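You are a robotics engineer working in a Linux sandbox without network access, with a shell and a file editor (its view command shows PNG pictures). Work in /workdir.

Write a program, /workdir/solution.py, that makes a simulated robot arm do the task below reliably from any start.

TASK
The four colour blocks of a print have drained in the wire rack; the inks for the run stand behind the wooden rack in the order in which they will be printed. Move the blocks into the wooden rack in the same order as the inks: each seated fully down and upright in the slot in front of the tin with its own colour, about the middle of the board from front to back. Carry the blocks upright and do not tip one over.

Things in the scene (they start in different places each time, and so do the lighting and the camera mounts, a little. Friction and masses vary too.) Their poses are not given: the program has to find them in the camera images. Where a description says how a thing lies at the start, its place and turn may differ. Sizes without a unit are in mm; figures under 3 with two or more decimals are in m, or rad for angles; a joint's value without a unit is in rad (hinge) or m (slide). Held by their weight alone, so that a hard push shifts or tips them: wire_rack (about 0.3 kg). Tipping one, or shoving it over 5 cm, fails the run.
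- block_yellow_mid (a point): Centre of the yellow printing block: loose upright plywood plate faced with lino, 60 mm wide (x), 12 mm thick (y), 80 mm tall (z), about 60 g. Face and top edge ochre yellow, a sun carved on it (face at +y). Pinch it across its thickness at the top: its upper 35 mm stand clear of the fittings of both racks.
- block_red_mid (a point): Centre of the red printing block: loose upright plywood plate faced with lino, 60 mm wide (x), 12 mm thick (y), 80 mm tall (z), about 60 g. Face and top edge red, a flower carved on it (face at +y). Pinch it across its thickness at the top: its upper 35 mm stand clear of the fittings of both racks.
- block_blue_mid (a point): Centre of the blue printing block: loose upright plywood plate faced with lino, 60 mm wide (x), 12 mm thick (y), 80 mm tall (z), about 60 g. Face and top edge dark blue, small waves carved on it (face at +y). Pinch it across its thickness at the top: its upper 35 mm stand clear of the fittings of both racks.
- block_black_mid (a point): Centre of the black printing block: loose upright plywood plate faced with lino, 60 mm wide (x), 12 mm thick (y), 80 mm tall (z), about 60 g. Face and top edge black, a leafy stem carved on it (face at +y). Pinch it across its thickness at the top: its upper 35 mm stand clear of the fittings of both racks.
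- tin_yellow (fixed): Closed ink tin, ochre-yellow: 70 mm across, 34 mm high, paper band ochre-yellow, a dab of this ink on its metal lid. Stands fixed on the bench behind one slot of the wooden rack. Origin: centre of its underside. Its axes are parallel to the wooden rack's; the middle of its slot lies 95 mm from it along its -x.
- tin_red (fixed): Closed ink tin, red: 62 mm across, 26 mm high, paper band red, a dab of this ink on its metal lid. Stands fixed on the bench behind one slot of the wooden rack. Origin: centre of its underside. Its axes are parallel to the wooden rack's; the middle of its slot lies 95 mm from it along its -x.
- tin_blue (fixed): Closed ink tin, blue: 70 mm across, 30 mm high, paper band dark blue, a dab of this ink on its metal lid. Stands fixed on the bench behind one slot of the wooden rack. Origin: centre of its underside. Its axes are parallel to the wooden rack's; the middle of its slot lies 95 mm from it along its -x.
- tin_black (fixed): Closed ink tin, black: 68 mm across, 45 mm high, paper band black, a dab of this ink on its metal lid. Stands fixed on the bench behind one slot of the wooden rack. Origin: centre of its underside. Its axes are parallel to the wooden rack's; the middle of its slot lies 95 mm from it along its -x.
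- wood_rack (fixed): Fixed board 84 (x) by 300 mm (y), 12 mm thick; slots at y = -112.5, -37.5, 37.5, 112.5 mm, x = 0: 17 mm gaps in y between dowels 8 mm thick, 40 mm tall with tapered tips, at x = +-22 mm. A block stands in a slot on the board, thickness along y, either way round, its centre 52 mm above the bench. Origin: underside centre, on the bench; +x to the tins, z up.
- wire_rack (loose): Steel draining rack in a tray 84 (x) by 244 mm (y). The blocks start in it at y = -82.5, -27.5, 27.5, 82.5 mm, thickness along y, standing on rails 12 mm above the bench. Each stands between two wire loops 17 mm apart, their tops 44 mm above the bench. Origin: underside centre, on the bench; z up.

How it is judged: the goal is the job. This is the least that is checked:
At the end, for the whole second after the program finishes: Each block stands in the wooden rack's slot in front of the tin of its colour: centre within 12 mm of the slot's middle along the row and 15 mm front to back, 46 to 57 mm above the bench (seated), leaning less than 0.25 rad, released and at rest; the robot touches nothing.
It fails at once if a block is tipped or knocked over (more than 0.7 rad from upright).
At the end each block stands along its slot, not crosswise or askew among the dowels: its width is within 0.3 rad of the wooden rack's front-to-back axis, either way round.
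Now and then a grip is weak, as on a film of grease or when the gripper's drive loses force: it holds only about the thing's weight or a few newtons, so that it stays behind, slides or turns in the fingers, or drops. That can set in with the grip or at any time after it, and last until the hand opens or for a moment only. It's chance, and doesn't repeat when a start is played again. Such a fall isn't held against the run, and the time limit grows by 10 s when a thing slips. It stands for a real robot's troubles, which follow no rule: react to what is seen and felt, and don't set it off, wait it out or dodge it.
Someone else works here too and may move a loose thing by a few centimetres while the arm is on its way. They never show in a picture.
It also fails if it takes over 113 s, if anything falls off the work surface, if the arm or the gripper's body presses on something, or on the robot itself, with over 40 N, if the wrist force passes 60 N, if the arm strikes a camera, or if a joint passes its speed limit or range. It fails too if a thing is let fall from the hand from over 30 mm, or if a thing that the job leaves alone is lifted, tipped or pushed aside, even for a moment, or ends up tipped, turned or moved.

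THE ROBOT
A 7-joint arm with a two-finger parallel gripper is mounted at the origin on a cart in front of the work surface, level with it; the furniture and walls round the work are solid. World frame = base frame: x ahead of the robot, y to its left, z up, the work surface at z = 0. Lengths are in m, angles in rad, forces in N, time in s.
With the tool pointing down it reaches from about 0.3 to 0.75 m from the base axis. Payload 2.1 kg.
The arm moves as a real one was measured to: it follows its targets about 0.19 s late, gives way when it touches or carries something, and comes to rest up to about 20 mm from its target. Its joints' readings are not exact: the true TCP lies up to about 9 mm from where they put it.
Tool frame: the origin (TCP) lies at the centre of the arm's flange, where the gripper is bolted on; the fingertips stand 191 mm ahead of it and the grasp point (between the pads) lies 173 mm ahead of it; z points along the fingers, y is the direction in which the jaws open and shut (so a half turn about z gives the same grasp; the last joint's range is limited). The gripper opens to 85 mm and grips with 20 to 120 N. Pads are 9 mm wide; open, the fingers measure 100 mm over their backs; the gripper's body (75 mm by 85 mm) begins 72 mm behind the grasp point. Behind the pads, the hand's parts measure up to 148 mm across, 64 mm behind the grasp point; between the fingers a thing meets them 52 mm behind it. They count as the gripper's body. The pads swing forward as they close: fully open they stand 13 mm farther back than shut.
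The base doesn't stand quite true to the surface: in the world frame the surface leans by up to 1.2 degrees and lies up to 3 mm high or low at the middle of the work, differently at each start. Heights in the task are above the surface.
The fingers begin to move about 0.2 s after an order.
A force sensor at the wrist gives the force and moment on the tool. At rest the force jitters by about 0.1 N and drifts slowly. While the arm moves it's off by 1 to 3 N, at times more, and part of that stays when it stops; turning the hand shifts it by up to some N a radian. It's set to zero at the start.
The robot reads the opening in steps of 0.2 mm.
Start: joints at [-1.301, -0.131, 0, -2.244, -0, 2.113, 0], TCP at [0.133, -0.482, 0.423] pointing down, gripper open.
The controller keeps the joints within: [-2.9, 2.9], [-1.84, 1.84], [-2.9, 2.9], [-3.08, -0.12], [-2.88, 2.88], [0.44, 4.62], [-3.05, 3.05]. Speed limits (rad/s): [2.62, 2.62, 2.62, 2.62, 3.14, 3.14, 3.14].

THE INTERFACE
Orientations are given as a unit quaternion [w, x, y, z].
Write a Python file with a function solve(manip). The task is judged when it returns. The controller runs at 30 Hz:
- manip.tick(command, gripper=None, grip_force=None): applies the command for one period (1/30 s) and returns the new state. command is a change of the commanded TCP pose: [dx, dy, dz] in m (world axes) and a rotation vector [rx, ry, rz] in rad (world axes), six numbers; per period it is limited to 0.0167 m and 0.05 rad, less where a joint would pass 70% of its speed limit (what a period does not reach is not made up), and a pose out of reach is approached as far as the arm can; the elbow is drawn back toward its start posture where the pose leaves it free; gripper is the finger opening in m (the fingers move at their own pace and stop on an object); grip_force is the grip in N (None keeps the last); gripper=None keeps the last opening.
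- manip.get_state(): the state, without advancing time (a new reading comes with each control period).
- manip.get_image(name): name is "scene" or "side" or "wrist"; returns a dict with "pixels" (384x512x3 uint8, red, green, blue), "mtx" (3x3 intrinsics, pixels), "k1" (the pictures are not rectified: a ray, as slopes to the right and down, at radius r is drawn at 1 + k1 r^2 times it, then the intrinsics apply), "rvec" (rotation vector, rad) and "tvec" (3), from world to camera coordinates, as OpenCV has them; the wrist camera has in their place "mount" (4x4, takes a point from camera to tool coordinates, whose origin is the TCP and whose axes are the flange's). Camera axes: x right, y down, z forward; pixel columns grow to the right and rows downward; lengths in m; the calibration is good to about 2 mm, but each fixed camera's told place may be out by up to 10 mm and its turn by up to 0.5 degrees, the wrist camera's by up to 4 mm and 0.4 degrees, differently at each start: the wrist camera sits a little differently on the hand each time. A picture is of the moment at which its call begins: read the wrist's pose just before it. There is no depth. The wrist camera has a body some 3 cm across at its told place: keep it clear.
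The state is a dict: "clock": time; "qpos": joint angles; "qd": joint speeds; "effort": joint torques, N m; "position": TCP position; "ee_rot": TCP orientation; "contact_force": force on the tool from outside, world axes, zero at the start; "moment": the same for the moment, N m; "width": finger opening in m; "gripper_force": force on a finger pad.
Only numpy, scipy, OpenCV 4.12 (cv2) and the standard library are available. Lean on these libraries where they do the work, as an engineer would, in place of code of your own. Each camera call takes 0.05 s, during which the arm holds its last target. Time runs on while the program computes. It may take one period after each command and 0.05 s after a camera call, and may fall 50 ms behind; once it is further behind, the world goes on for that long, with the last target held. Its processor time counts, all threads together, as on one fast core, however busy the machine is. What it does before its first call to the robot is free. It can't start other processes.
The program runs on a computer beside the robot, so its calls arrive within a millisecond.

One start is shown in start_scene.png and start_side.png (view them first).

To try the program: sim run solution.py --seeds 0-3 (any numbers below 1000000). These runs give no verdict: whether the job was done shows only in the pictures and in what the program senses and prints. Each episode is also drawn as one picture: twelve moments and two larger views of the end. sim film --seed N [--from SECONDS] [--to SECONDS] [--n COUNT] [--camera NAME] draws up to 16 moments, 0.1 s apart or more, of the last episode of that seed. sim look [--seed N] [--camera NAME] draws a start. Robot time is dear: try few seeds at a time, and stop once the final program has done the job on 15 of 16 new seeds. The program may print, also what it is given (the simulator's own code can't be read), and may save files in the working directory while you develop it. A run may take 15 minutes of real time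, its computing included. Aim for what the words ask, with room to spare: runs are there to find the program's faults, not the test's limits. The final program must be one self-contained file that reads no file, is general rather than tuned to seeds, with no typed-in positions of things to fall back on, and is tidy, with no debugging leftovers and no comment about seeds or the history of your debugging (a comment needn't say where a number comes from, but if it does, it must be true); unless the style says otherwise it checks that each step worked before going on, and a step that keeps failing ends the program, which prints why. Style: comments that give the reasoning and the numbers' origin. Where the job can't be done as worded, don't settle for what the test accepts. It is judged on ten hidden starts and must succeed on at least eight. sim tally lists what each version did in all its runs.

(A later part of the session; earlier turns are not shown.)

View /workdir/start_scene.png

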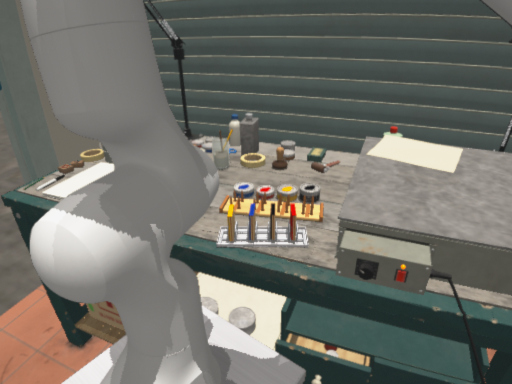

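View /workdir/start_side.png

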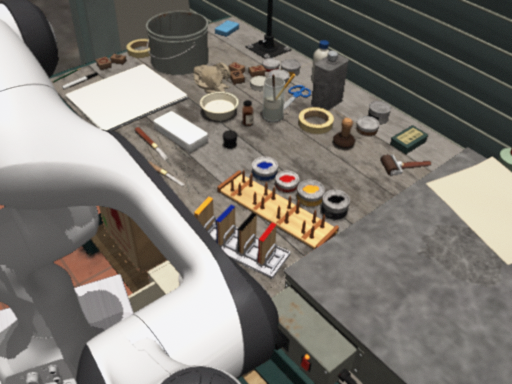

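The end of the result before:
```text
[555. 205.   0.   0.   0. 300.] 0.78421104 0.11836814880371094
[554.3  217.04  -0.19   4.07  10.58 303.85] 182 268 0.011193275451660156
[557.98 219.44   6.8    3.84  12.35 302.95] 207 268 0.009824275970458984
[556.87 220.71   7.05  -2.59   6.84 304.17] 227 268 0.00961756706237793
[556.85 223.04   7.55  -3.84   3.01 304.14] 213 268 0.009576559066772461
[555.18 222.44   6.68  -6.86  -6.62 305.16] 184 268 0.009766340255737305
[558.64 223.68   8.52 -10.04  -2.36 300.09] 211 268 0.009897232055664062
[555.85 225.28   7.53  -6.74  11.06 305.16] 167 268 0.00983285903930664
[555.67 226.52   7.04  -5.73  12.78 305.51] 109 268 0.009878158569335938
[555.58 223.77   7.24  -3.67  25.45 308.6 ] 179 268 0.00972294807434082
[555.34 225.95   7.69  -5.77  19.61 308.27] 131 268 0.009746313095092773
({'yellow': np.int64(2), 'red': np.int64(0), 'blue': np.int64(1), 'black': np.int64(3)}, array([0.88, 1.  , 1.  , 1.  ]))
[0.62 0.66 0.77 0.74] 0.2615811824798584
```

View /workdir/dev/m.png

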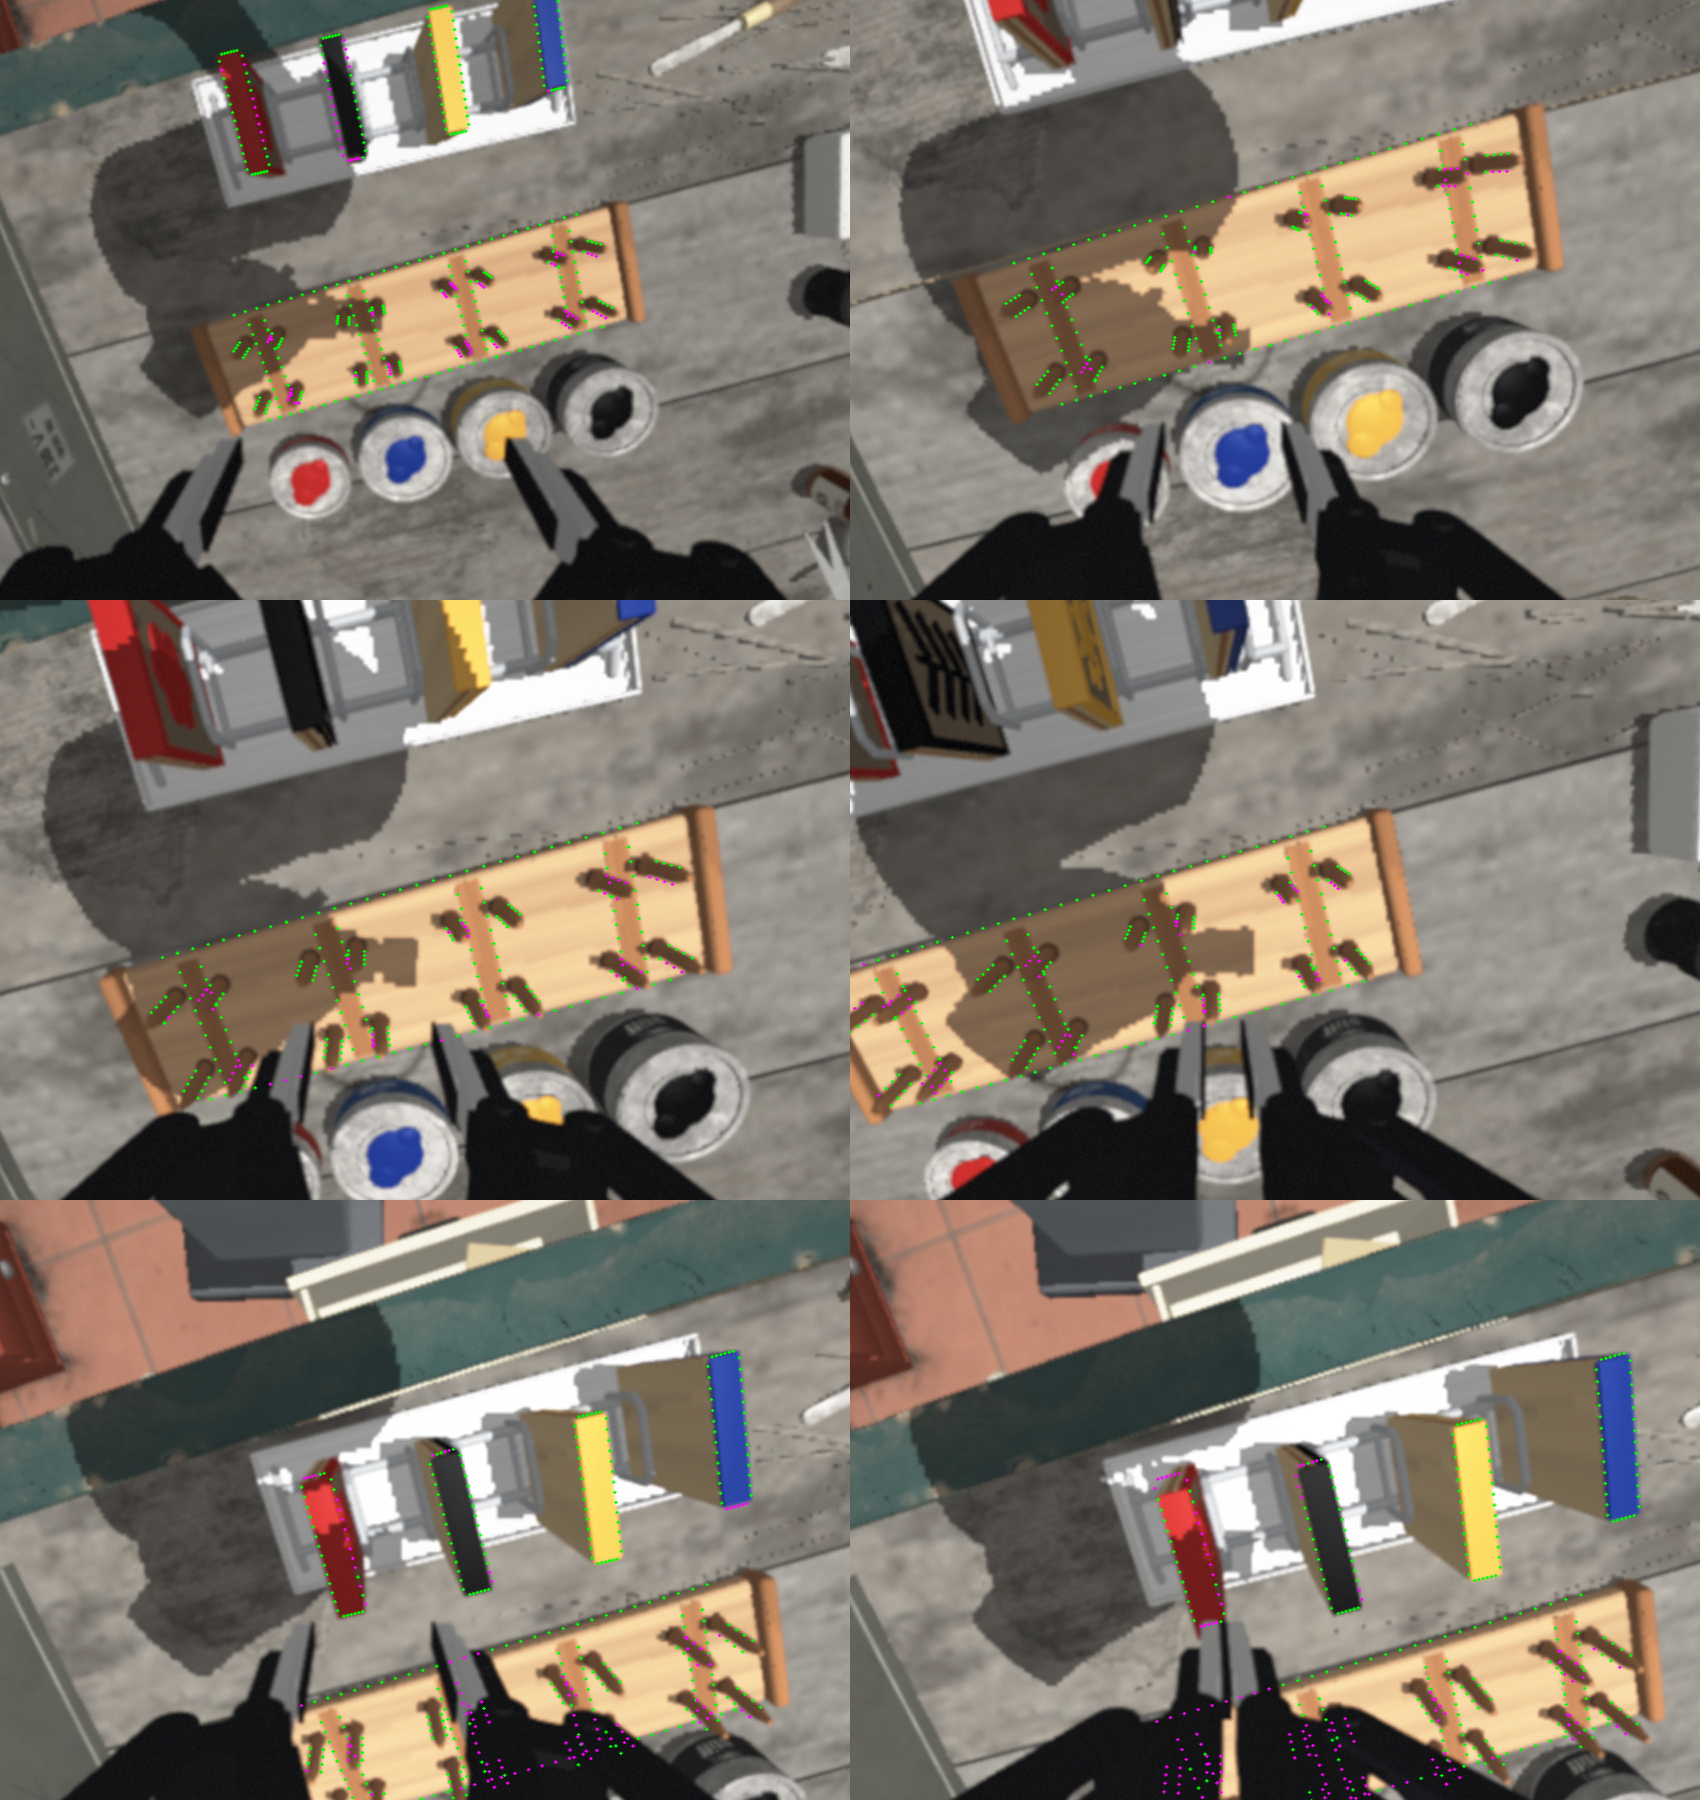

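```bash
cd /workdir; cat > dev/job.py <<'E'


OPEN = 0.040
BITE = 0.027
GRIP = 60.0


def hand_over(top, gap):
    return top @ shift(z=FINGERTIP + gap) @ DOWN


class Job:
    def __init__(self, manip):
        self.manip = manip
        self.arm = Arm(manip)
        self.mount_fix = np.eye(4)

    def say(self, *a):
        print(f"{self.arm.clock:6.2f}", *a)

    def look(self):
        self.arm.state = self.manip.get_state()
        pose = self.arm.pose
        image = self.manip.get_image("wrist")
        return View(image, pose @ self.mount_fix @ image["mount"])

    def survey(self):
        arm = self.arm
        arm.opening = 0.0
        start = arm.target
        bearing = np.arctan2(start[1, 3], start[0, 3])
        for u in np.arange(1, 86) / 85:
            u = u * u * (3 - 2 * u)
            arm.step(frame(rotvec=(0, 0, -bearing * u)) @ shift(z=0.08 * u) @ start)
        arm.wait(0.4)
        view = self.look()
        offset, dip = seam_offset(View(dict(pixels=view.rgb, mtx=view.mtx, k1=view.k1), inv(arm.pose) @ view.camera))
        self.mount_fix = shift(y=-offset)
        arm.opening = 0.085
        board, score = find_bar(view, "wood", shift(0.55, 0, BOARD_TOP), (0.25, 0.45), (BOARD_X, BOARD_Y), 0.015, np.arange(-1.2, 1.21, 0.05), 0.005)
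        rack, good = fit_rack(view, board @ shift(z=-BOARD_TOP))
        self.say("seam", offset, dip, "board", score, good.mean(), show(rack))
        arm.move(rack @ shift(-0.01, 0, 0.47) @ DOWN)
        arm.wait(0.4)
        view = self.look()
        self.rack, good = fit_rack(view, rack)
        self.slot, scores = read_tins(view, self.rack)
        self.tops, rs = find_row(view, self.rack)
        self.say(show(self.rack), good.mean(), self.slot, scores, rs)

    def pick(self, colour):
        arm = self.arm
        arm.opening = OPEN
        top = self.tops[colour]
        for k in range(4):
            arm.move(hand_over(top, 0.022))
            arm.settle(0.0015, 1.0)
            view = self.look()
            new, score, good = find_top(view, colour, top, (0.05, 0.06), 0.3)
            d = inv(top) @ new
            self.say(colour, "top", show(new), "d", show(d), score, good)
            top = new
            if np.linalg.norm(d[:2, 3]) < 0.005:
                break
        arm.move(hand_over(top, -BITE), 0.08)
        arm.settle(0.001)
        view = self.look()
        new, score, good = find_top(view, colour, top, (0.01, 0.01), 0.1)
        self.say("down", show(inv(top) @ new), score, good, "in hand", show(inv(arm.pose @ DOWN) @ new))
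        held = inv(arm.pose @ DOWN) @ new
        held = DOWN @ shift(held[0, 3], 0, held[2, 3])
        arm.opening, arm.grip = 0.0, GRIP
        for _ in range(24):
            arm.step(correct=False)
        self.say("grip", arm.state["width"], arm.state["gripper_force"])
        self.look()
        return held

    def carry(self, goal, speed):
        for i, t in enumerate(self.arm.path(goal, speed)):
            self.arm.step(t)
            if i % 8 == 7:
                self.look()

    def place(self, colour, held):
        arm = self.arm
        y = SLOTS[self.slot[colour]]
        goal = lambda h: self.rack @ shift(0, y, h + TALL) @ inv(held)
        self.carry(shift(z=0.098) @ arm.target, 0.15)
        self.carry(goal(0.108), 0.25)
        self.carry(goal(0.068), 0.15)
        for k in range(3):
            arm.settle(0.0007, 1.2)
            view = self.look()
            self.rack, good = fit_rack(view, self.rack)
            off = inv(self.rack @ shift(0, y, 0)) @ arm.pose @ held @ shift(z=-TALL)
            self.say("slot", show(self.rack), good.mean(), "off", show(off))
            if abs(off[1, 3]) < 0.001:
                break
            arm.move(goal(0.068), 0.05)
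        f0 = arm.state["contact_force"][2]
        h = 0.068
        i = 0
        while h > -0.005:
            h -= (0.04 if h > 0.02 else 0.02) * DT
            arm.step(goal(h))
            i += 1
            if i % 12 == 0:
                view = self.look()
                r, good = fit_rack(view, self.rack)
                self.say("  desc", show(inv(r @ shift(0, y, 0)) @ arm.pose @ held @ shift(z=-TALL)), good.mean(), arm.state["contact_force"])
            if arm.state["contact_force"][2] - f0 > 4:
                break
        self.say("touch", h, show(inv(self.rack @ shift(0, y, 0)) @ arm.pose @ held @ shift(z=-TALL)), arm.state["contact_force"])
        arm.opening = OPEN
        here = shift(z=0.002) @ arm.pose
        for _ in range(18):
            arm.step(here, correct=False)
        arm.move(shift(z=0.05) @ here, 0.12)
        arm.wait(0.2)
        view = self.look()
        r, good = fit_rack(view, self.rack)
        top, score, good = find_top(view, colour, r @ shift(0, y, STANDING_TOP), (0.02, 0.02), 0.1)
        self.say("placed", show(inv(r @ shift(0, y, 0)) @ top), score, good)


def show(T):
    return np.round(np.r_[T[:3, 3] * 1e3, Rotation.from_matrix(T[:3, :3]).as_euler("xyz") * 1e3], 1)


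def solve(manip):
    job = Job(manip)
    job.survey()
    for colour in COLOURS:
        job.place(colour, job.pick(colour))
    job.arm.move(job.rack @ shift(-0.01, 0, 0.42) @ DOWN)
    job.arm.wait(.3)
    job.look()
E
cat > dev/rec.py <<'E'


import pickle as _pk, os as _os, traceback as _tb, zlib as _z
np.set_printoptions(precision=2, suppress=True, linewidth=200)
_solve = solve
class _Rec:
    def __init__(s, m): s.m=m; s.log=[]; s.ims=[]
    def get_state(s): return s.m.get_state()
    def tick(s, c, gripper=None, grip_force=None):
        st=s.m.tick(c, gripper=gripper, grip_force=grip_force); s.log.append(dict(st,c=c,g=gripper,gf=grip_force)); return st
    def get_image(s, n):
        st=s.m.get_state(); im=s.m.get_image(n); s.ims.append((n,st,im)); return im
def solve(manip):
    r=_Rec(manip)
    try: _solve(r)
    except Exception: _tb.print_exc(file=__import__("sys").stdout)
    finally:
        tag="%08x"%_z.crc32(np.asarray(r.ims[0][2]["mtx"]).tobytes()) if r.ims else "none"
        print("rec",tag); _os.makedirs("rec",exist_ok=True)
        _pk.dump((r.log,r.ims),open(f"rec/{tag}.pkl","wb"))
E
cat dev/core.py dev/job.py dev/rec.py > dev/run.py; sim run dev/run.py --seeds 0-1
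```

```text
seed 0: ran (69.99 s, 0.39 s of it while the program computed)
  peaks (forces smoothed over 0.04 s; joint_speed as a share of its limit): {'wrist_N': 8.28, 'joint_speed': 0.36}
  printed:
      3.23 seam -0.0015143568887181025 86.861206 board 0.7776612 0.7014925373134329 [554.  217.1   0.4   4.2  12.8 304.5]
      4.90 [559.8 217.4   7.3   6.5  13.8 300.2] 0.7835820895522388 {'yellow': np.int64(2), 'red': np.int64(0), 'blue': np.int64(1), 'black': np.int64(3)} [1.   1.   1.   0.99] [0.7  0.67 0.63 0.68]
      7.23 yellow top [402.2 225.5 102.3   5.5  14.2 226.8] d [ 0.2  7.6  0.6 -0.  -0.   6.6] 0.82309717 0.9
      8.55 yellow top [402.1 226.2 102.5   5.3  14.3 217.9] d [ 0.1  0.6  0.2 -0.  -0.  -8.9] 0.7827318 0.775
     10.93 down [-0.7  1.6 -0.8  0.   0.   5.1] 0.80321795 0.675 in hand [  -3.1   -2.7 -167.5   -1.5   11.2    0.4]
     11.78 grip 0.009211 60.79224310669815
     15.65 slot [558.4 221.7   8.4  -0.9  11.2 304. ] 0.7761194029850746 off [ 1.4 -4.2 66.6  4.4  3.9 -8.1]
     17.27 slot [558.4 221.9   8.4  -4.4   7.  303.6] 0.7201492537313433 off [ 0.4 -1.8 68.7  6.1  5.5  1.8]
     17.92 slot [558.4 222.    8.4  -4.2   6.8 304.6] 0.7313432835820896 off [-0.6 -0.4 68.1  2.9  3.6  7.7]
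     18.37   desc [-12.2  -2.2  50.9  -1.1  22.7   9.6] 0.6940298507462687 [-7.92 -5.9   0.33]
     18.82   desc [ 0.1 -0.9 46.   1.8 -6.4  6.7] 0.7201492537313433 [-8.1  -4.86 -0.34]
     19.27   desc [-3.7 -2.  24.6 -1.7 17.2  3. ] 0.7089552238805971 [-8.83 -5.5  -0.83]
     19.72   desc [ 4.1 -1.2 17.   2.7  0.3  1.2] 0.7388059701492538 [-8.21 -5.54 -0.28]
     19.97 touch 0.007333333333333361 [ 2.6  0.1 14.   0.7 -6.2  2. ] [-8.71 -6.2   4.17]
     21.40 placed [10.4 -0.6 92.8  0.  -0.   6.3] 0.78553426 0.875
     23.32 red top [422.7 117.5 100.3   5.7  14.1 243.2] d [-3.3  7.8 -0.9 -0.   0.  22.9] 0.82683957 0.775
     24.63 red top [423.1 117.9  99.6   5.6  14.2 235.2] d [ 0.5  0.3 -0.6 -0.   0.  -7.9] 0.8437488 0.825
     27.05 down [-0.2  1.5 -0.5  0.   0.   0.3] 0.8003731 0.675 in hand [  -5.     1.2 -167.2    0.4    8.8    0.4]
     27.90 grip 0.009362 59.954630216234364
     31.83 slot [554.9 219.7   5.   -0.5  -2.5 305.6] 0.6716417910447762 off [ 5.9  0.8 71.3 -7.1 11.5 -2.8]
     32.28   desc [-1.1 -1.6 59.4 -1.4 15.8 -1.6] 0.6567164179104478 [-7.64 -5.63 -1.06]
     32.73   desc [-2.9 -0.9 40.3 -2.  14.5  0.3] 0.6529850746268657 [-7.8  -5.36 -0.67]
     33.18   desc [-3.6 -1.9 25.7 -3.7 20.6 -1.7] 0.5783582089552238 [-7.02 -5.11 -0.03]
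     33.63   desc [-0.5 -2.3 14.7 -3.9 12.2 -1.5] 0.5447761194029851 [-7.63 -5.38 -0.75]
     33.88 touch 0.007333333333333361 [ 0.1 -0.5 14.  -1.7  4.7 -0.5] [-8.07 -5.6   3.09]
     35.32 placed [19.3 -1.6 91.9 -0.   0.  15.3] 0.64679724 0.675
     37.60 blue top [380.8 276.5 101.4   5.4  14.2 221.8] d [-9.5  7.1 -0.7 -0.   0.   1.6] 0.81581694 0.75
     38.92 blue top [380.9 277.  101.3   5.6  14.1 240.2] d [ 0.2  0.4 -0.2 -0.   0.  18.4] 0.77595645 0.6
     41.30 down [-0.6  0.8 -0.7  0.   0.  -4. ] 0.84729254 0.65 in hand [  -4.3   -1.4 -167.3   -2.5   14.7   -5.2]
     42.15 grip 0.009362 59.853709300944615
     46.27 slot [556.5 221.    6.6   0.2  -4.3 305.4] 0.6380597014925373 off [-0.7 -3.9 65.4  3.   4.9 -8.3]
     47.78 slot [556.6 221.1   6.5   1.2 -10.1 307.1] 0.6604477611940298 off [ 1.3 -1.9 67.9  3.3  5.7  1.4]
     49.30 slot [556.9 221.2   6.8   1.7 -12.2 304.4] 0.6716417910447762 off [ 0.1  4.5 67.9  3.   1.5 15.2]
     50.02   desc [-12.4  -0.   51.2   2.8  23.    5.3] 0.6007462686567164 [-7.25 -5.29 -0.63]
     50.47   desc [ 0.3 -1.  46.6  3.7 -7.9  0.9] 0.6380597014925373 [-8.35 -5.43 -0.72]
     50.92   desc [-2.8 -1.2 26.   5.3 13.9  1.8] 0.5895522388059702 [-8.8  -5.   -0.47]
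     51.37   desc [ 4.   0.7 14.8  7.5 -0.2  1.5] 0.5597014925373134 [-7.39 -5.52 -0.59]
     51.62 touch 0.007333333333333361 [ 3.  -1.  13.3  0.1 -6.6 -2.4] [-7.08 -2.41  7.73]
     53.05 placed [11.8 -1.2 91.4 -0.   0.   4.7] 0.758357 0.8
     54.93 black top [414.7 168.7 100.6   5.6  14.1 238.9] d [ 0.1  4.4 -0.8 -0.   0.  18.6] 0.8042441669694136 0.65
     57.35 down [-0.3  1.1 -0.4  0.   0.  13.4] 0.8170076108619566 0.575 in hand [   0.4    0.2 -162.9    1.6    1.8   17.6]
     58.20 grip 0.009664 58.913347497473296
     62.20 slot [560.7 223.3   8.8  -9.8 -16.2 304.3] 0.5671641791044776 off [-5.5  2.  66.   4.4  8.3  6.4]
     63.78 slot [560.7 223.5   9.2 -13.9 -20.3 304.1] 0.6156716417910447 off [-0.1  2.4 68.2  4.8  2.9  5.9]
     64.40 slot [560.6 223.4   9.  -15.7 -26.3 303.9] 0.6529850746268657 off [ 1.  -0.1 68.6  3.6  8.2  1.4]
     64.85   desc [ -6.2  -3.   54.2 -10.3  20.4  -1.7] 0.6044776119402985 [-7.32 -5.35 -0.55]
     65.30   desc [ 2.2  0.1 42.8 -6.4 -0.4  0.6] 0.5708955223880597 [-7.38 -5.58 -0.2 ]
     65.75   desc [ -4.3  -3.1  20.3 -13.5  17.7  -1.9] 0.5223880597014925 [-7.91 -5.76 -0.68]
     65.90 touch 0.017333333333333353 [-3.8 -1.3 15.9 -4.7 14.6  0.9] [-9.   -6.35  4.8 ]
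     67.33 placed [  4.7  -2.6  91.5  -0.    0.  -14.2] 0.722968586236284 0.775
    rec 93838152
seed 1: ran (71.67 s, 0.3 s of it while the program computed)
  peaks (forces smoothed over 0.04 s; joint_speed as a share of its limit): {'wrist_N': 8.16, 'joint_speed': 0.41}
  printed:
      3.23 seam 0.0022402583020480855 84.69983 board 0.63199925 0.8432835820895522 [610.1 178.2  -0.3  -1.4  14.  529.4]
      4.83 [614.4 181.1   3.6  -3.8  13.5 524.1] 0.7574626865671642 {'yellow': np.int64(3), 'red': np.int64(1), 'blue': np.int64(2), 'black': np.int64(0)} [0.93 1.   0.95 0.96] [0.52 0.57 0.54 0.52]
      7.43 yellow top [414.6 301.6  96.7  -8.8  10.9 120.5] d [ 2.8  9.9  0.4 -0.  -0.  -3.7] 0.6439246 1.0
      8.75 yellow top [414.6 301.6  96.9  -8.9  10.8 105.3] d [  0.1  -0.1   0.1  -0.   -0.  -15.1] 0.6648978 0.975
     11.13 down [-1.1  0.8  0.6 -0.  -0.   4.3] 0.7733821 0.975 in hand [  -4.1    3.2 -163.7    1.     6.    11.3]
     11.98 grip 0.009664 59.07704205097161
     15.82 slot [615.2 186.5   4.4 -12.4  11.  524.6] 0.7276119402985075 off [-3.  -4.  67.5 10.8  4.7  0.8]
     17.43 slot [615.3 186.4   4.4 -14.6  13.5 524. ] 0.75 off [ 3.7 -1.6 70.5  3.2 -7.2  4.8]
     18.65 slot [615.4 186.5   4.4 -14.1  14.  523.6] 0.753731343283582 off [ 0.5  0.2 67.9  0.4 -1.7  2.3]
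     19.10   desc [-12.8   0.4  50.3   1.   28.3  -2.4] 0.6940298507462687 [-0.01  7.44 -1.25]
     19.55   desc [-0.7 -0.3 46.5  1.5 -2.6 -1.9] 0.7388059701492538 [-0.02  7.19 -0.49]
     20.00   desc [-2.3 -2.1 26.2 -1.4 10.5 -5.6] 0.6865671641791045 [-0.14  7.3  -0.49]
     20.45   desc [ 1.7  0.2 15.7  1.3 -0.7 -1.1] 0.6194029850746269 [ 0.62  7.45 -1.12]
     20.67 touch 0.008000000000000028 [ 1.5  2.1 13.5  0.4 -1.3  1.9] [-1.47  6.07  6.38]
     22.10 placed [  7.7   2.9  93.   -0.   -0.  -12.1] 0.7785601 0.975
     23.98 red top [411.7 247.2  96.1  -8.9  10.8 108.5] d [ -6.7  11.2  -0.7  -0.    0.  -15.7] 0.62259877 1.0
     25.33 red top [412.  247.   96.1  -9.   10.8 101.2] d [ 0.2 -0.2 -0.  -0.  -0.  -7.3] 0.71151805 0.85
     27.72 down [-0.9  1.1  1.  -0.  -0.  -5.2] 0.83371234 0.825 in hand [  -3.5   -0.9 -166.1   -3.8    8.6   -6.6]
     28.57 grip 0.009664 58.80859177781531
     32.82 slot [611.8 183.5   2.8 -11.   12.8 526.4] 0.7276119402985075 off [ 4.3 -0.  68.3  1.8  5.5 -8.7]
     33.27   desc [ 1.   2.  61.6  4.4  6.2 -2.4] 0.7126865671641791 [1.21 7.11 0.12]
     33.72   desc [-4.8 -1.9 36.   5.3 17.5 -4.9] 0.7014925373134329 [ 0.35  7.2  -0.74]
     34.17   desc [-1.3  2.7 24.8  4.5 12.2  3.2] 0.7164179104477612 [ 0.17  7.03 -0.98]
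     34.62   desc [-3.4 -2.4 12.   4.9 18.1 -2.3] 0.667910447761194 [-0.63  7.95 -0.02]
     34.93 touch 0.006000000000000027 [-1.8 -0.8 11.3  2.9 10.   3.8] [-1.24  6.75  3.21]
     36.37 placed [ 7.5 -2.3 90.8 -0.   0.   4.8] 0.7360603 1.0
     38.45 blue top [425.9 137.3  96.2  -8.8  10.9 115. ] d [-6.3 10.4 -1.6 -0.   0.  -9.1] 0.36192796 0.85
     39.77 blue top [426.5 137.8  95.4  -8.9  10.8 107. ] d [ 0.6  0.5 -0.8 -0.   0.  -8. ] 0.4775828 0.775
     42.18 down [ -0.6   0.    0.8  -0.   -0.  -16.1] 0.7212046 0.7 in hand [  -2.4   -0.5 -165.    -1.3    8.3  -15.7]
     43.03 grip 0.009664 58.673301332455594
     47.03 slot [614.1 184.8   2.8 -13.2   6.4 527.4] 0.5522388059701493 off [-3.5 -1.7 66.5 -1.3 13.9 -6.8]
     48.55 slot [613.8 185.    3.3 -14.6   3.9 526.7] 0.5895522388059702 off [ 2.8  0.1 69.   0.4  2.7 -4.3]
     49.00   desc [-7.9  1.2 52.7 -2.  22.3 -4.1] 0.5634328358208955 [ 0.5   7.34 -0.45]
     49.45   desc [ 0.4 -1.3 42.8 -3.2 -6.2 -3.1] 0.585820895522388 [-0.08  7.   -0.45]
     49.90   desc [-5.1 -0.5 22.1 -5.  14.  -1.6] 0.5410447761194029 [ 0.27  7.24 -0.19]
     50.35   desc [ 5.3 -2.  15.  -8.  -6.9 -1.4] 0.5559701492537313 [ 0.23  7.16 -0.24]
     50.63 touch 0.006666666666666694 [ 1.9 -0.6 11.4 -0.2 -3.8 -0.6] [-0.52  7.18  3.78]
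     52.07 placed [ 7.4 -2.9 90.9  0.   0.  -1.4] 0.24557972 0.925
     53.75 black top [418.1 191.6  96.6  -9.   10.8 102. ] d [ -7.3  10.3  -0.8  -0.    0.  -22.1] 0.7211642739778935 0.95
     55.10 black top [418.6 191.8  96.3  -9.   10.7  98.2] d [ 0.5  0.1 -0.3 -0.   0.  -3.8] 0.7288951418550407 0.775
     57.52 down [-0.6  1.   0.3 -0.  -0.   4.9] 0.8407174519264298 0.675 in hand [   0.8   -0.8 -161.6   -1.7    2.4   -2.4]
     58.37 grip 0.011476 11.697766184806824
     62.72 slot [612.1 183.4   1.6  -9.4   7.4 507.2] 0.2798507462686567 off [ 2.5  1.4 69.   2.4  2.6 13.4]
     64.30 slot [609.8 182.2   1.8  -4.2   6.4 526.2] 0.5410447761194029 off [  2.9  -1.9  70.5  -4.5   0.1 -12.3]
     65.58 slot [609.9 182.6   0.9   1.7   4.2 528.1] 0.5373134328358209 off [ 0.2  0.5 69.7 -5.6  1.9 -8.3]
     66.03   desc [-12.1   4.4  45.6  14.6  24.7  -7.3] 0.4664179104477612 [-0.01  5.67 -0.88]
     66.48   desc [-0.5  0.6 43.3  1.5  1.5 -5.6] 0.48134328358208955 [-0.19  6.87 -0.36]
     66.93   desc [ 0.2 -1.2 28.5  2.2 -6.9 -5.3] 0.44029850746268656 [ 0.29  6.43 -0.64]
     67.38   desc [-0.1 23.1 17.2 -8.1 -0.1 -6.2] 0.29850746268656714 [-0.11  7.09 -0.21]
     67.67 touch 0.006666666666666694 [ 1.2 -0.3 14.9 -2.9 -4.9 -2.7] [-6.97  5.34 34.92]
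     69.10 placed [ 1.3 -1.4 92.1  0.  -0.  -8.5] 0.18665859226701997 0.85
    rec 93838152
seed 0 drawn, picture: /workdir/pics/film_4_0.png
seed 1 drawn, picture: /workdir/pics/film_4_1.png
2 run
```

View /workdir/pics/film_4_1.png

```bash
cd /workdir; ls rec; cat > dev/mont.py <<'E'
import sys,pickle,numpy as np,cv2
log,ims=pickle.load(open(f"rec/{sys.argv[1]}.pkl","rb"));a,b=float(sys.argv[2]),float(sys.argv[3]);n=int(sys.argv[4]) if len(sys.argv)>4 else 12
S=[(s,im) for nm,s,im in ims if a<=s["clock"]<=b]
if len(S)>n: S=[S[int(i)] for i in np.linspace(0,len(S)-1,n)]
o=[]
for s,im in S:
    p=np.ascontiguousarray(im["pixels"][...,::-1]);cv2.putText(p,"%.2f w%.1f F%.0f"%(s["clock"],s["width"]*1e3,s["gripper_force"]),(5,375),0,.6,(0,255,0),1);o.append(p)
while len(o)%3:o.append(o[0]*0)
cv2.imwrite("dev/m.png",np.vstack([np.hstack(o[k:k+3]) for k in range(0,len(o),3)]))
E
python3 dev/mont.py 93838152 55 70; python3 - <<'E'
import pickle,numpy as np
np.set_printoptions(precision=1,suppress=True,linewidth=200)
log,ims=pickle.load(open("/workdir/rec/93838152.pkl","rb"))
for l in log:
    if 57.4<l["clock"]<58.6 or 67<l["clock"]<68.5: print("%.2f %.1f %.1f"%(l["clock"],l["width"]*1e3,l["gripper_force"]),l["position"]*1e3,l["contact_force"])
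print([(round(l["clock"],1),round(l["gripper_force"],1),round(l["width"]*1e3,1)) for l in log[::6] if 58<l["clock"]<68])
E
```

View /workdir/dev/m.png

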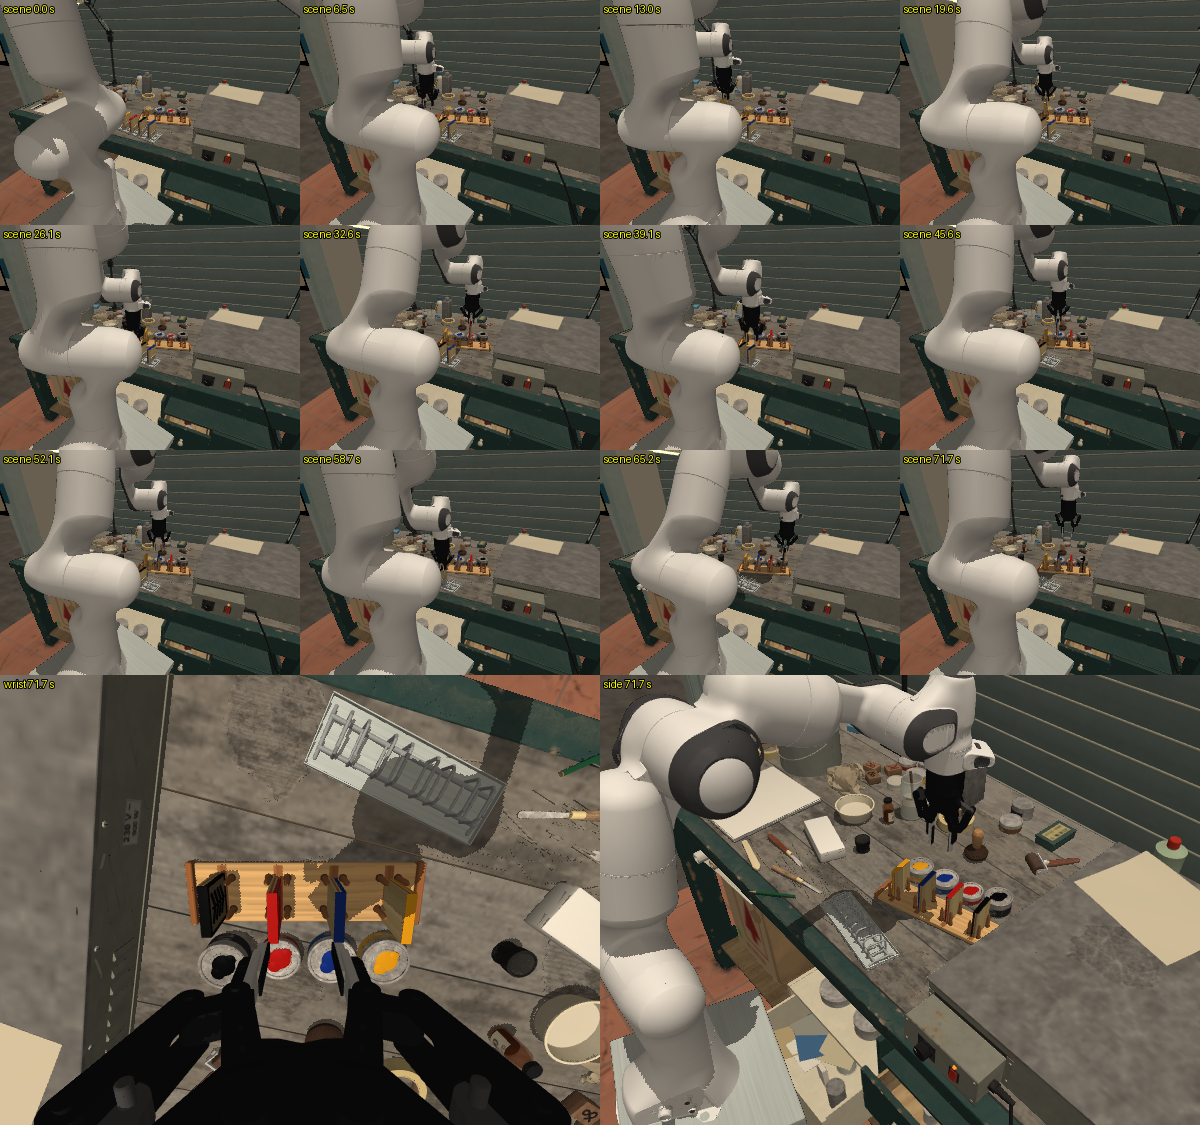

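```text
93838152.pkl
57.42 40.0 0.0 [419.2 193.4 258.4] [1.1 5.6 0.4]
57.45 40.0 0.0 [418.8 193.9 258.2] [0.9 5.7 0.3]
57.48 40.0 0.0 [418.4 194.3 258.2] [0.9 5.9 0.3]
57.52 40.0 0.0 [418.2 194.7 258.2] [1.1 6.2 0. ]
57.60 40.0 0.0 [418.1 195.1 258.7] [ 1.2  5.8 -0. ]
57.63 40.0 0.0 [418.2 195.1 259. ] [ 1.3  5.8 -0.1]
57.67 40.0 0.0 [418.2 195.1 259.4] [1.5 5.7 0.1]
57.70 40.0 0.0 [418.3 195.2 259.8] [1.4 5.7 0.1]
57.73 40.0 0.0 [418.3 195.1 260.1] [1.7 6.4 0.2]
57.77 40.0 0.0 [418.4 195.2 260.5] [ 1.6  5.8 -0. ]
57.80 36.4 0.0 [418.4 195.2 260.7] [1.5 6.  0.1]
57.83 31.6 0.0 [418.4 195.2 260.9] [1.5 5.8 0.1]
57.87 26.6 0.0 [418.5 195.2 261. ] [1.4 5.9 0. ]
57.90 21.6 0.0 [418.5 195.2 261.1] [1.4 6.  0.1]
57.93 16.6 0.0 [418.5 195.3 261.2] [1.4 5.9 0.1]
57.97 11.6 6.3 [418.5 195.2 261.2] [1.5 4.8 0.9]
58.00 9.7 58.7 [418.5 195.3 261.4] [ 0.5  6.  -0.2]
58.03 9.7 58.6 [418.5 195.3 261.6] [ 1.3  5.6 -0.2]
58.07 9.7 58.6 [418.5 195.3 261.6] [ 1.1  6.  -0.7]
58.10 9.7 58.6 [418.5 195.3 261.6] [ 1.1  5.4 -0.5]
58.13 9.7 59.0 [418.5 195.3 261.6] [ 1.   6.3 -0.6]
58.17 9.7 58.9 [418.5 195.3 261.6] [ 1.1  5.9 -0.4]
58.20 10.1 49.8 [418.5 195.3 261.6] [ 1.2  5.9 -0.7]
58.23 11.3 18.5 [418.5 195.3 261.6] [ 1.   5.9 -0.7]
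58.27 11.5 12.6 [418.5 195.3 261.6] [ 1.2  5.8 -0.7]
58.30 11.5 12.5 [418.5 195.3 261.6] [ 1.3  5.9 -0.6]
58.33 11.5 11.8 [418.5 195.3 261.6] [ 1.4  6.  -0.5]
58.37 11.5 11.7 [418.5 195.3 261.6] [ 1.3  6.  -0.4]
58.45 11.5 11.7 [418.5 195.3 261.6] [ 1.2  5.9 -0.6]
58.48 11.5 11.7 [418.5 195.2 261.6] [ 1.2  5.7 -0.6]
58.52 11.5 11.7 [418.5 195.3 261.6] [ 1.2  5.9 -0.6]
58.55 11.5 11.7 [418.5 195.3 261.6] [ 1.3  5.8 -0.7]
58.58 11.5 11.7 [418.5 195.3 261.6] [ 1.4  5.7 -0.9]
67.02 11.5 11.6 [666.1  85.4 268.1] [ 0.   7.  -0.3]
67.05 11.5 11.6 [666.1  85.4 266.4] [-0.5  6.8 -0.4]
67.08 11.5 11.6 [666.2  85.3 264.8] [0.1 6.9 0.3]
67.12 11.5 11.6 [666.2  85.4 263.3] [-0.2  7.  -0.4]
67.15 11.5 11.6 [666.2  85.4 262.1] [ 0.3  7.5 -0.2]
67.18 11.5 11.6 [666.2  85.3 260.9] [ 0.4  7.5 -0.6]
67.22 11.5 11.6 [666.3  85.3 259.9] [ 0.6  7.1 -0.4]
67.25 11.5 11.8 [666.4  85.3 259.1] [-0.4  6.7  1. ]
67.28 11.5 12.0 [666.4  85.3 258.6] [-0.4  7.4  1.2]
67.32 11.5 12.0 [666.5  85.4 258.4] [-0.6  7.   1. ]
67.35 11.5 11.9 [666.5  85.4 258.4] [-0.1  7.  -0.4]
67.38 11.5 11.8 [666.6  85.5 258.3] [-0.1  7.1 -0.2]
67.47 11.6 11.6 [666.8  85.5 258.3] [-0.3  7.   1. ]
67.50 11.6 11.6 [666.8  85.5 258.2] [-0.3  7.   1. ]
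67.53 11.6 11.7 [666.8  85.5 258.2] [-0.6  7.2  1.2]
67.57 11.6 11.7 [666.8  85.5 258.1] [-0.3  7.2  1.4]
67.60 11.6 11.8 [666.8  85.5 257.9] [-0.4  7.2  1.6]
67.63 11.6 11.7 [666.8  85.5 257.6] [-0.4  7.3  1.4]
67.67 9.8 60.4 [666.9  85.5 257.2] [-7.   5.3 34.9]
67.70 9.8 59.1 [667.1  85.5 257.5] [1.1 7.4 1.1]
67.73 9.8 60.1 [667.1  85.6 257.3] [-1.4  7.2  6.6]
67.77 9.8 59.9 [667.2  85.6 257.4] [-1.3  7.1  4.4]
67.80 9.8 59.2 [667.2  85.6 257.6] [ 0.   7.2 -0.7]
67.83 9.8 59.2 [667.3  85.6 257.9] [ 0.3  7.3 -0.6]
67.87 9.8 59.2 [667.4  85.6 258.5] [ 0.2  6.9 -0.4]
67.90 13.3 0.0 [667.6  85.6 259.3] [ 0.2  7.  -0. ]
67.93 18.1 0.0 [667.7  85.7 260.2] [0.2 6.8 0.4]
67.97 23.3 0.0 [667.8  85.7 261.1] [-0.5  6.8  0.3]
68.00 28.2 0.0 [667.9  85.7 262.1] [-0.1  7.2  0.5]
68.03 33.2 0.0 [668.   85.7 262.9] [0.2 7.7 0.6]
68.07 38.2 0.0 [668.1  85.6 263.7] [0.4 7.1 0.6]
68.10 39.9 0.0 [668.1  85.7 264.3] [0.6 6.9 0.6]
68.13 40.0 0.0 [668.1  85.7 264.7] [0.3 7.1 0.5]
68.17 40.0 0.0 [668.2  85.7 265. ] [0.4 7.1 0.5]
68.20 40.0 0.0 [668.2  85.7 265.2] [0.3 7.3 0.3]
68.23 40.0 0.0 [668.2  85.7 265.2] [0.2 7.3 0.4]
68.27 40.0 0.0 [668.2  85.7 265.2] [ 0.1  7.3 -0.1]
68.30 40.0 0.0 [668.2  85.7 265.2] [ 0.3  7.1 -0.1]
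68.33 40.0 0.0 [668.2  85.7 265.2] [0.  7.4 0.1]
68.37 40.0 0.0 [668.2  85.7 265.2] [0.1 7.3 0. ]
68.40 40.0 0.0 [668.2  85.7 265.2] [0.3 7.3 0.2]
68.43 40.0 0.0 [668.2  85.7 265.2] [0.1 7.2 0.1]
68.47 40.0 0.0 [668.2  85.8 265.2] [ 0.1  7.2 -0.1]
[(58.1, 59.0, 9.7), (58.3, 11.8, 11.5), (58.6, 11.7, 11.5), (58.8, 11.7, 11.5), (59.1, 11.6, 11.5), (59.3, 11.7, 11.5), (59.5, 11.7, 11.5), (59.7, 11.7, 11.5), (60.0, 11.7, 11.5), (60.2, 11.7, 11.5), (60.5, 11.6, 11.5), (60.7, 11.7, 11.5), (60.9, 11.7, 11.5), (61.1, 11.7, 11.5), (61.4, 11.7, 11.5), (61.6, 11.7, 11.5), (61.8, 11.7, 11.5), (62.0, 11.7, 11.5), (62.2, 11.7, 11.5), (62.4, 11.7, 11.5), (62.6, 11.7, 11.5), (62.8, 11.7, 11.5), (63.0, 11.7, 11.5), (63.2, 11.7, 11.5), (63.4, 11.7, 11.5), (63.6, 11.7, 11.5), (63.8, 11.7, 11.5), (64.0, 11.7, 11.5), (64.2, 11.7, 11.5), (64.5, 11.7, 11.5), (64.7, 11.7, 11.5), (64.9, 11.7, 11.5), (65.1, 11.7, 11.5), (65.3, 11.7, 11.5), (65.5, 11.7, 11.5), (65.7, 11.7, 11.5), (65.9, 11.7, 11.5), (66.2, 11.6, 11.5), (66.4, 11.6, 11.5), (66.6, 11.6, 11.5), (66.8, 11.6, 11.5), (67.1, 11.6, 11.5), (67.3, 12.0, 11.5), (67.5, 11.7, 11.6), (67.7, 60.1, 9.8), (67.9, 0.0, 18.1)]
```

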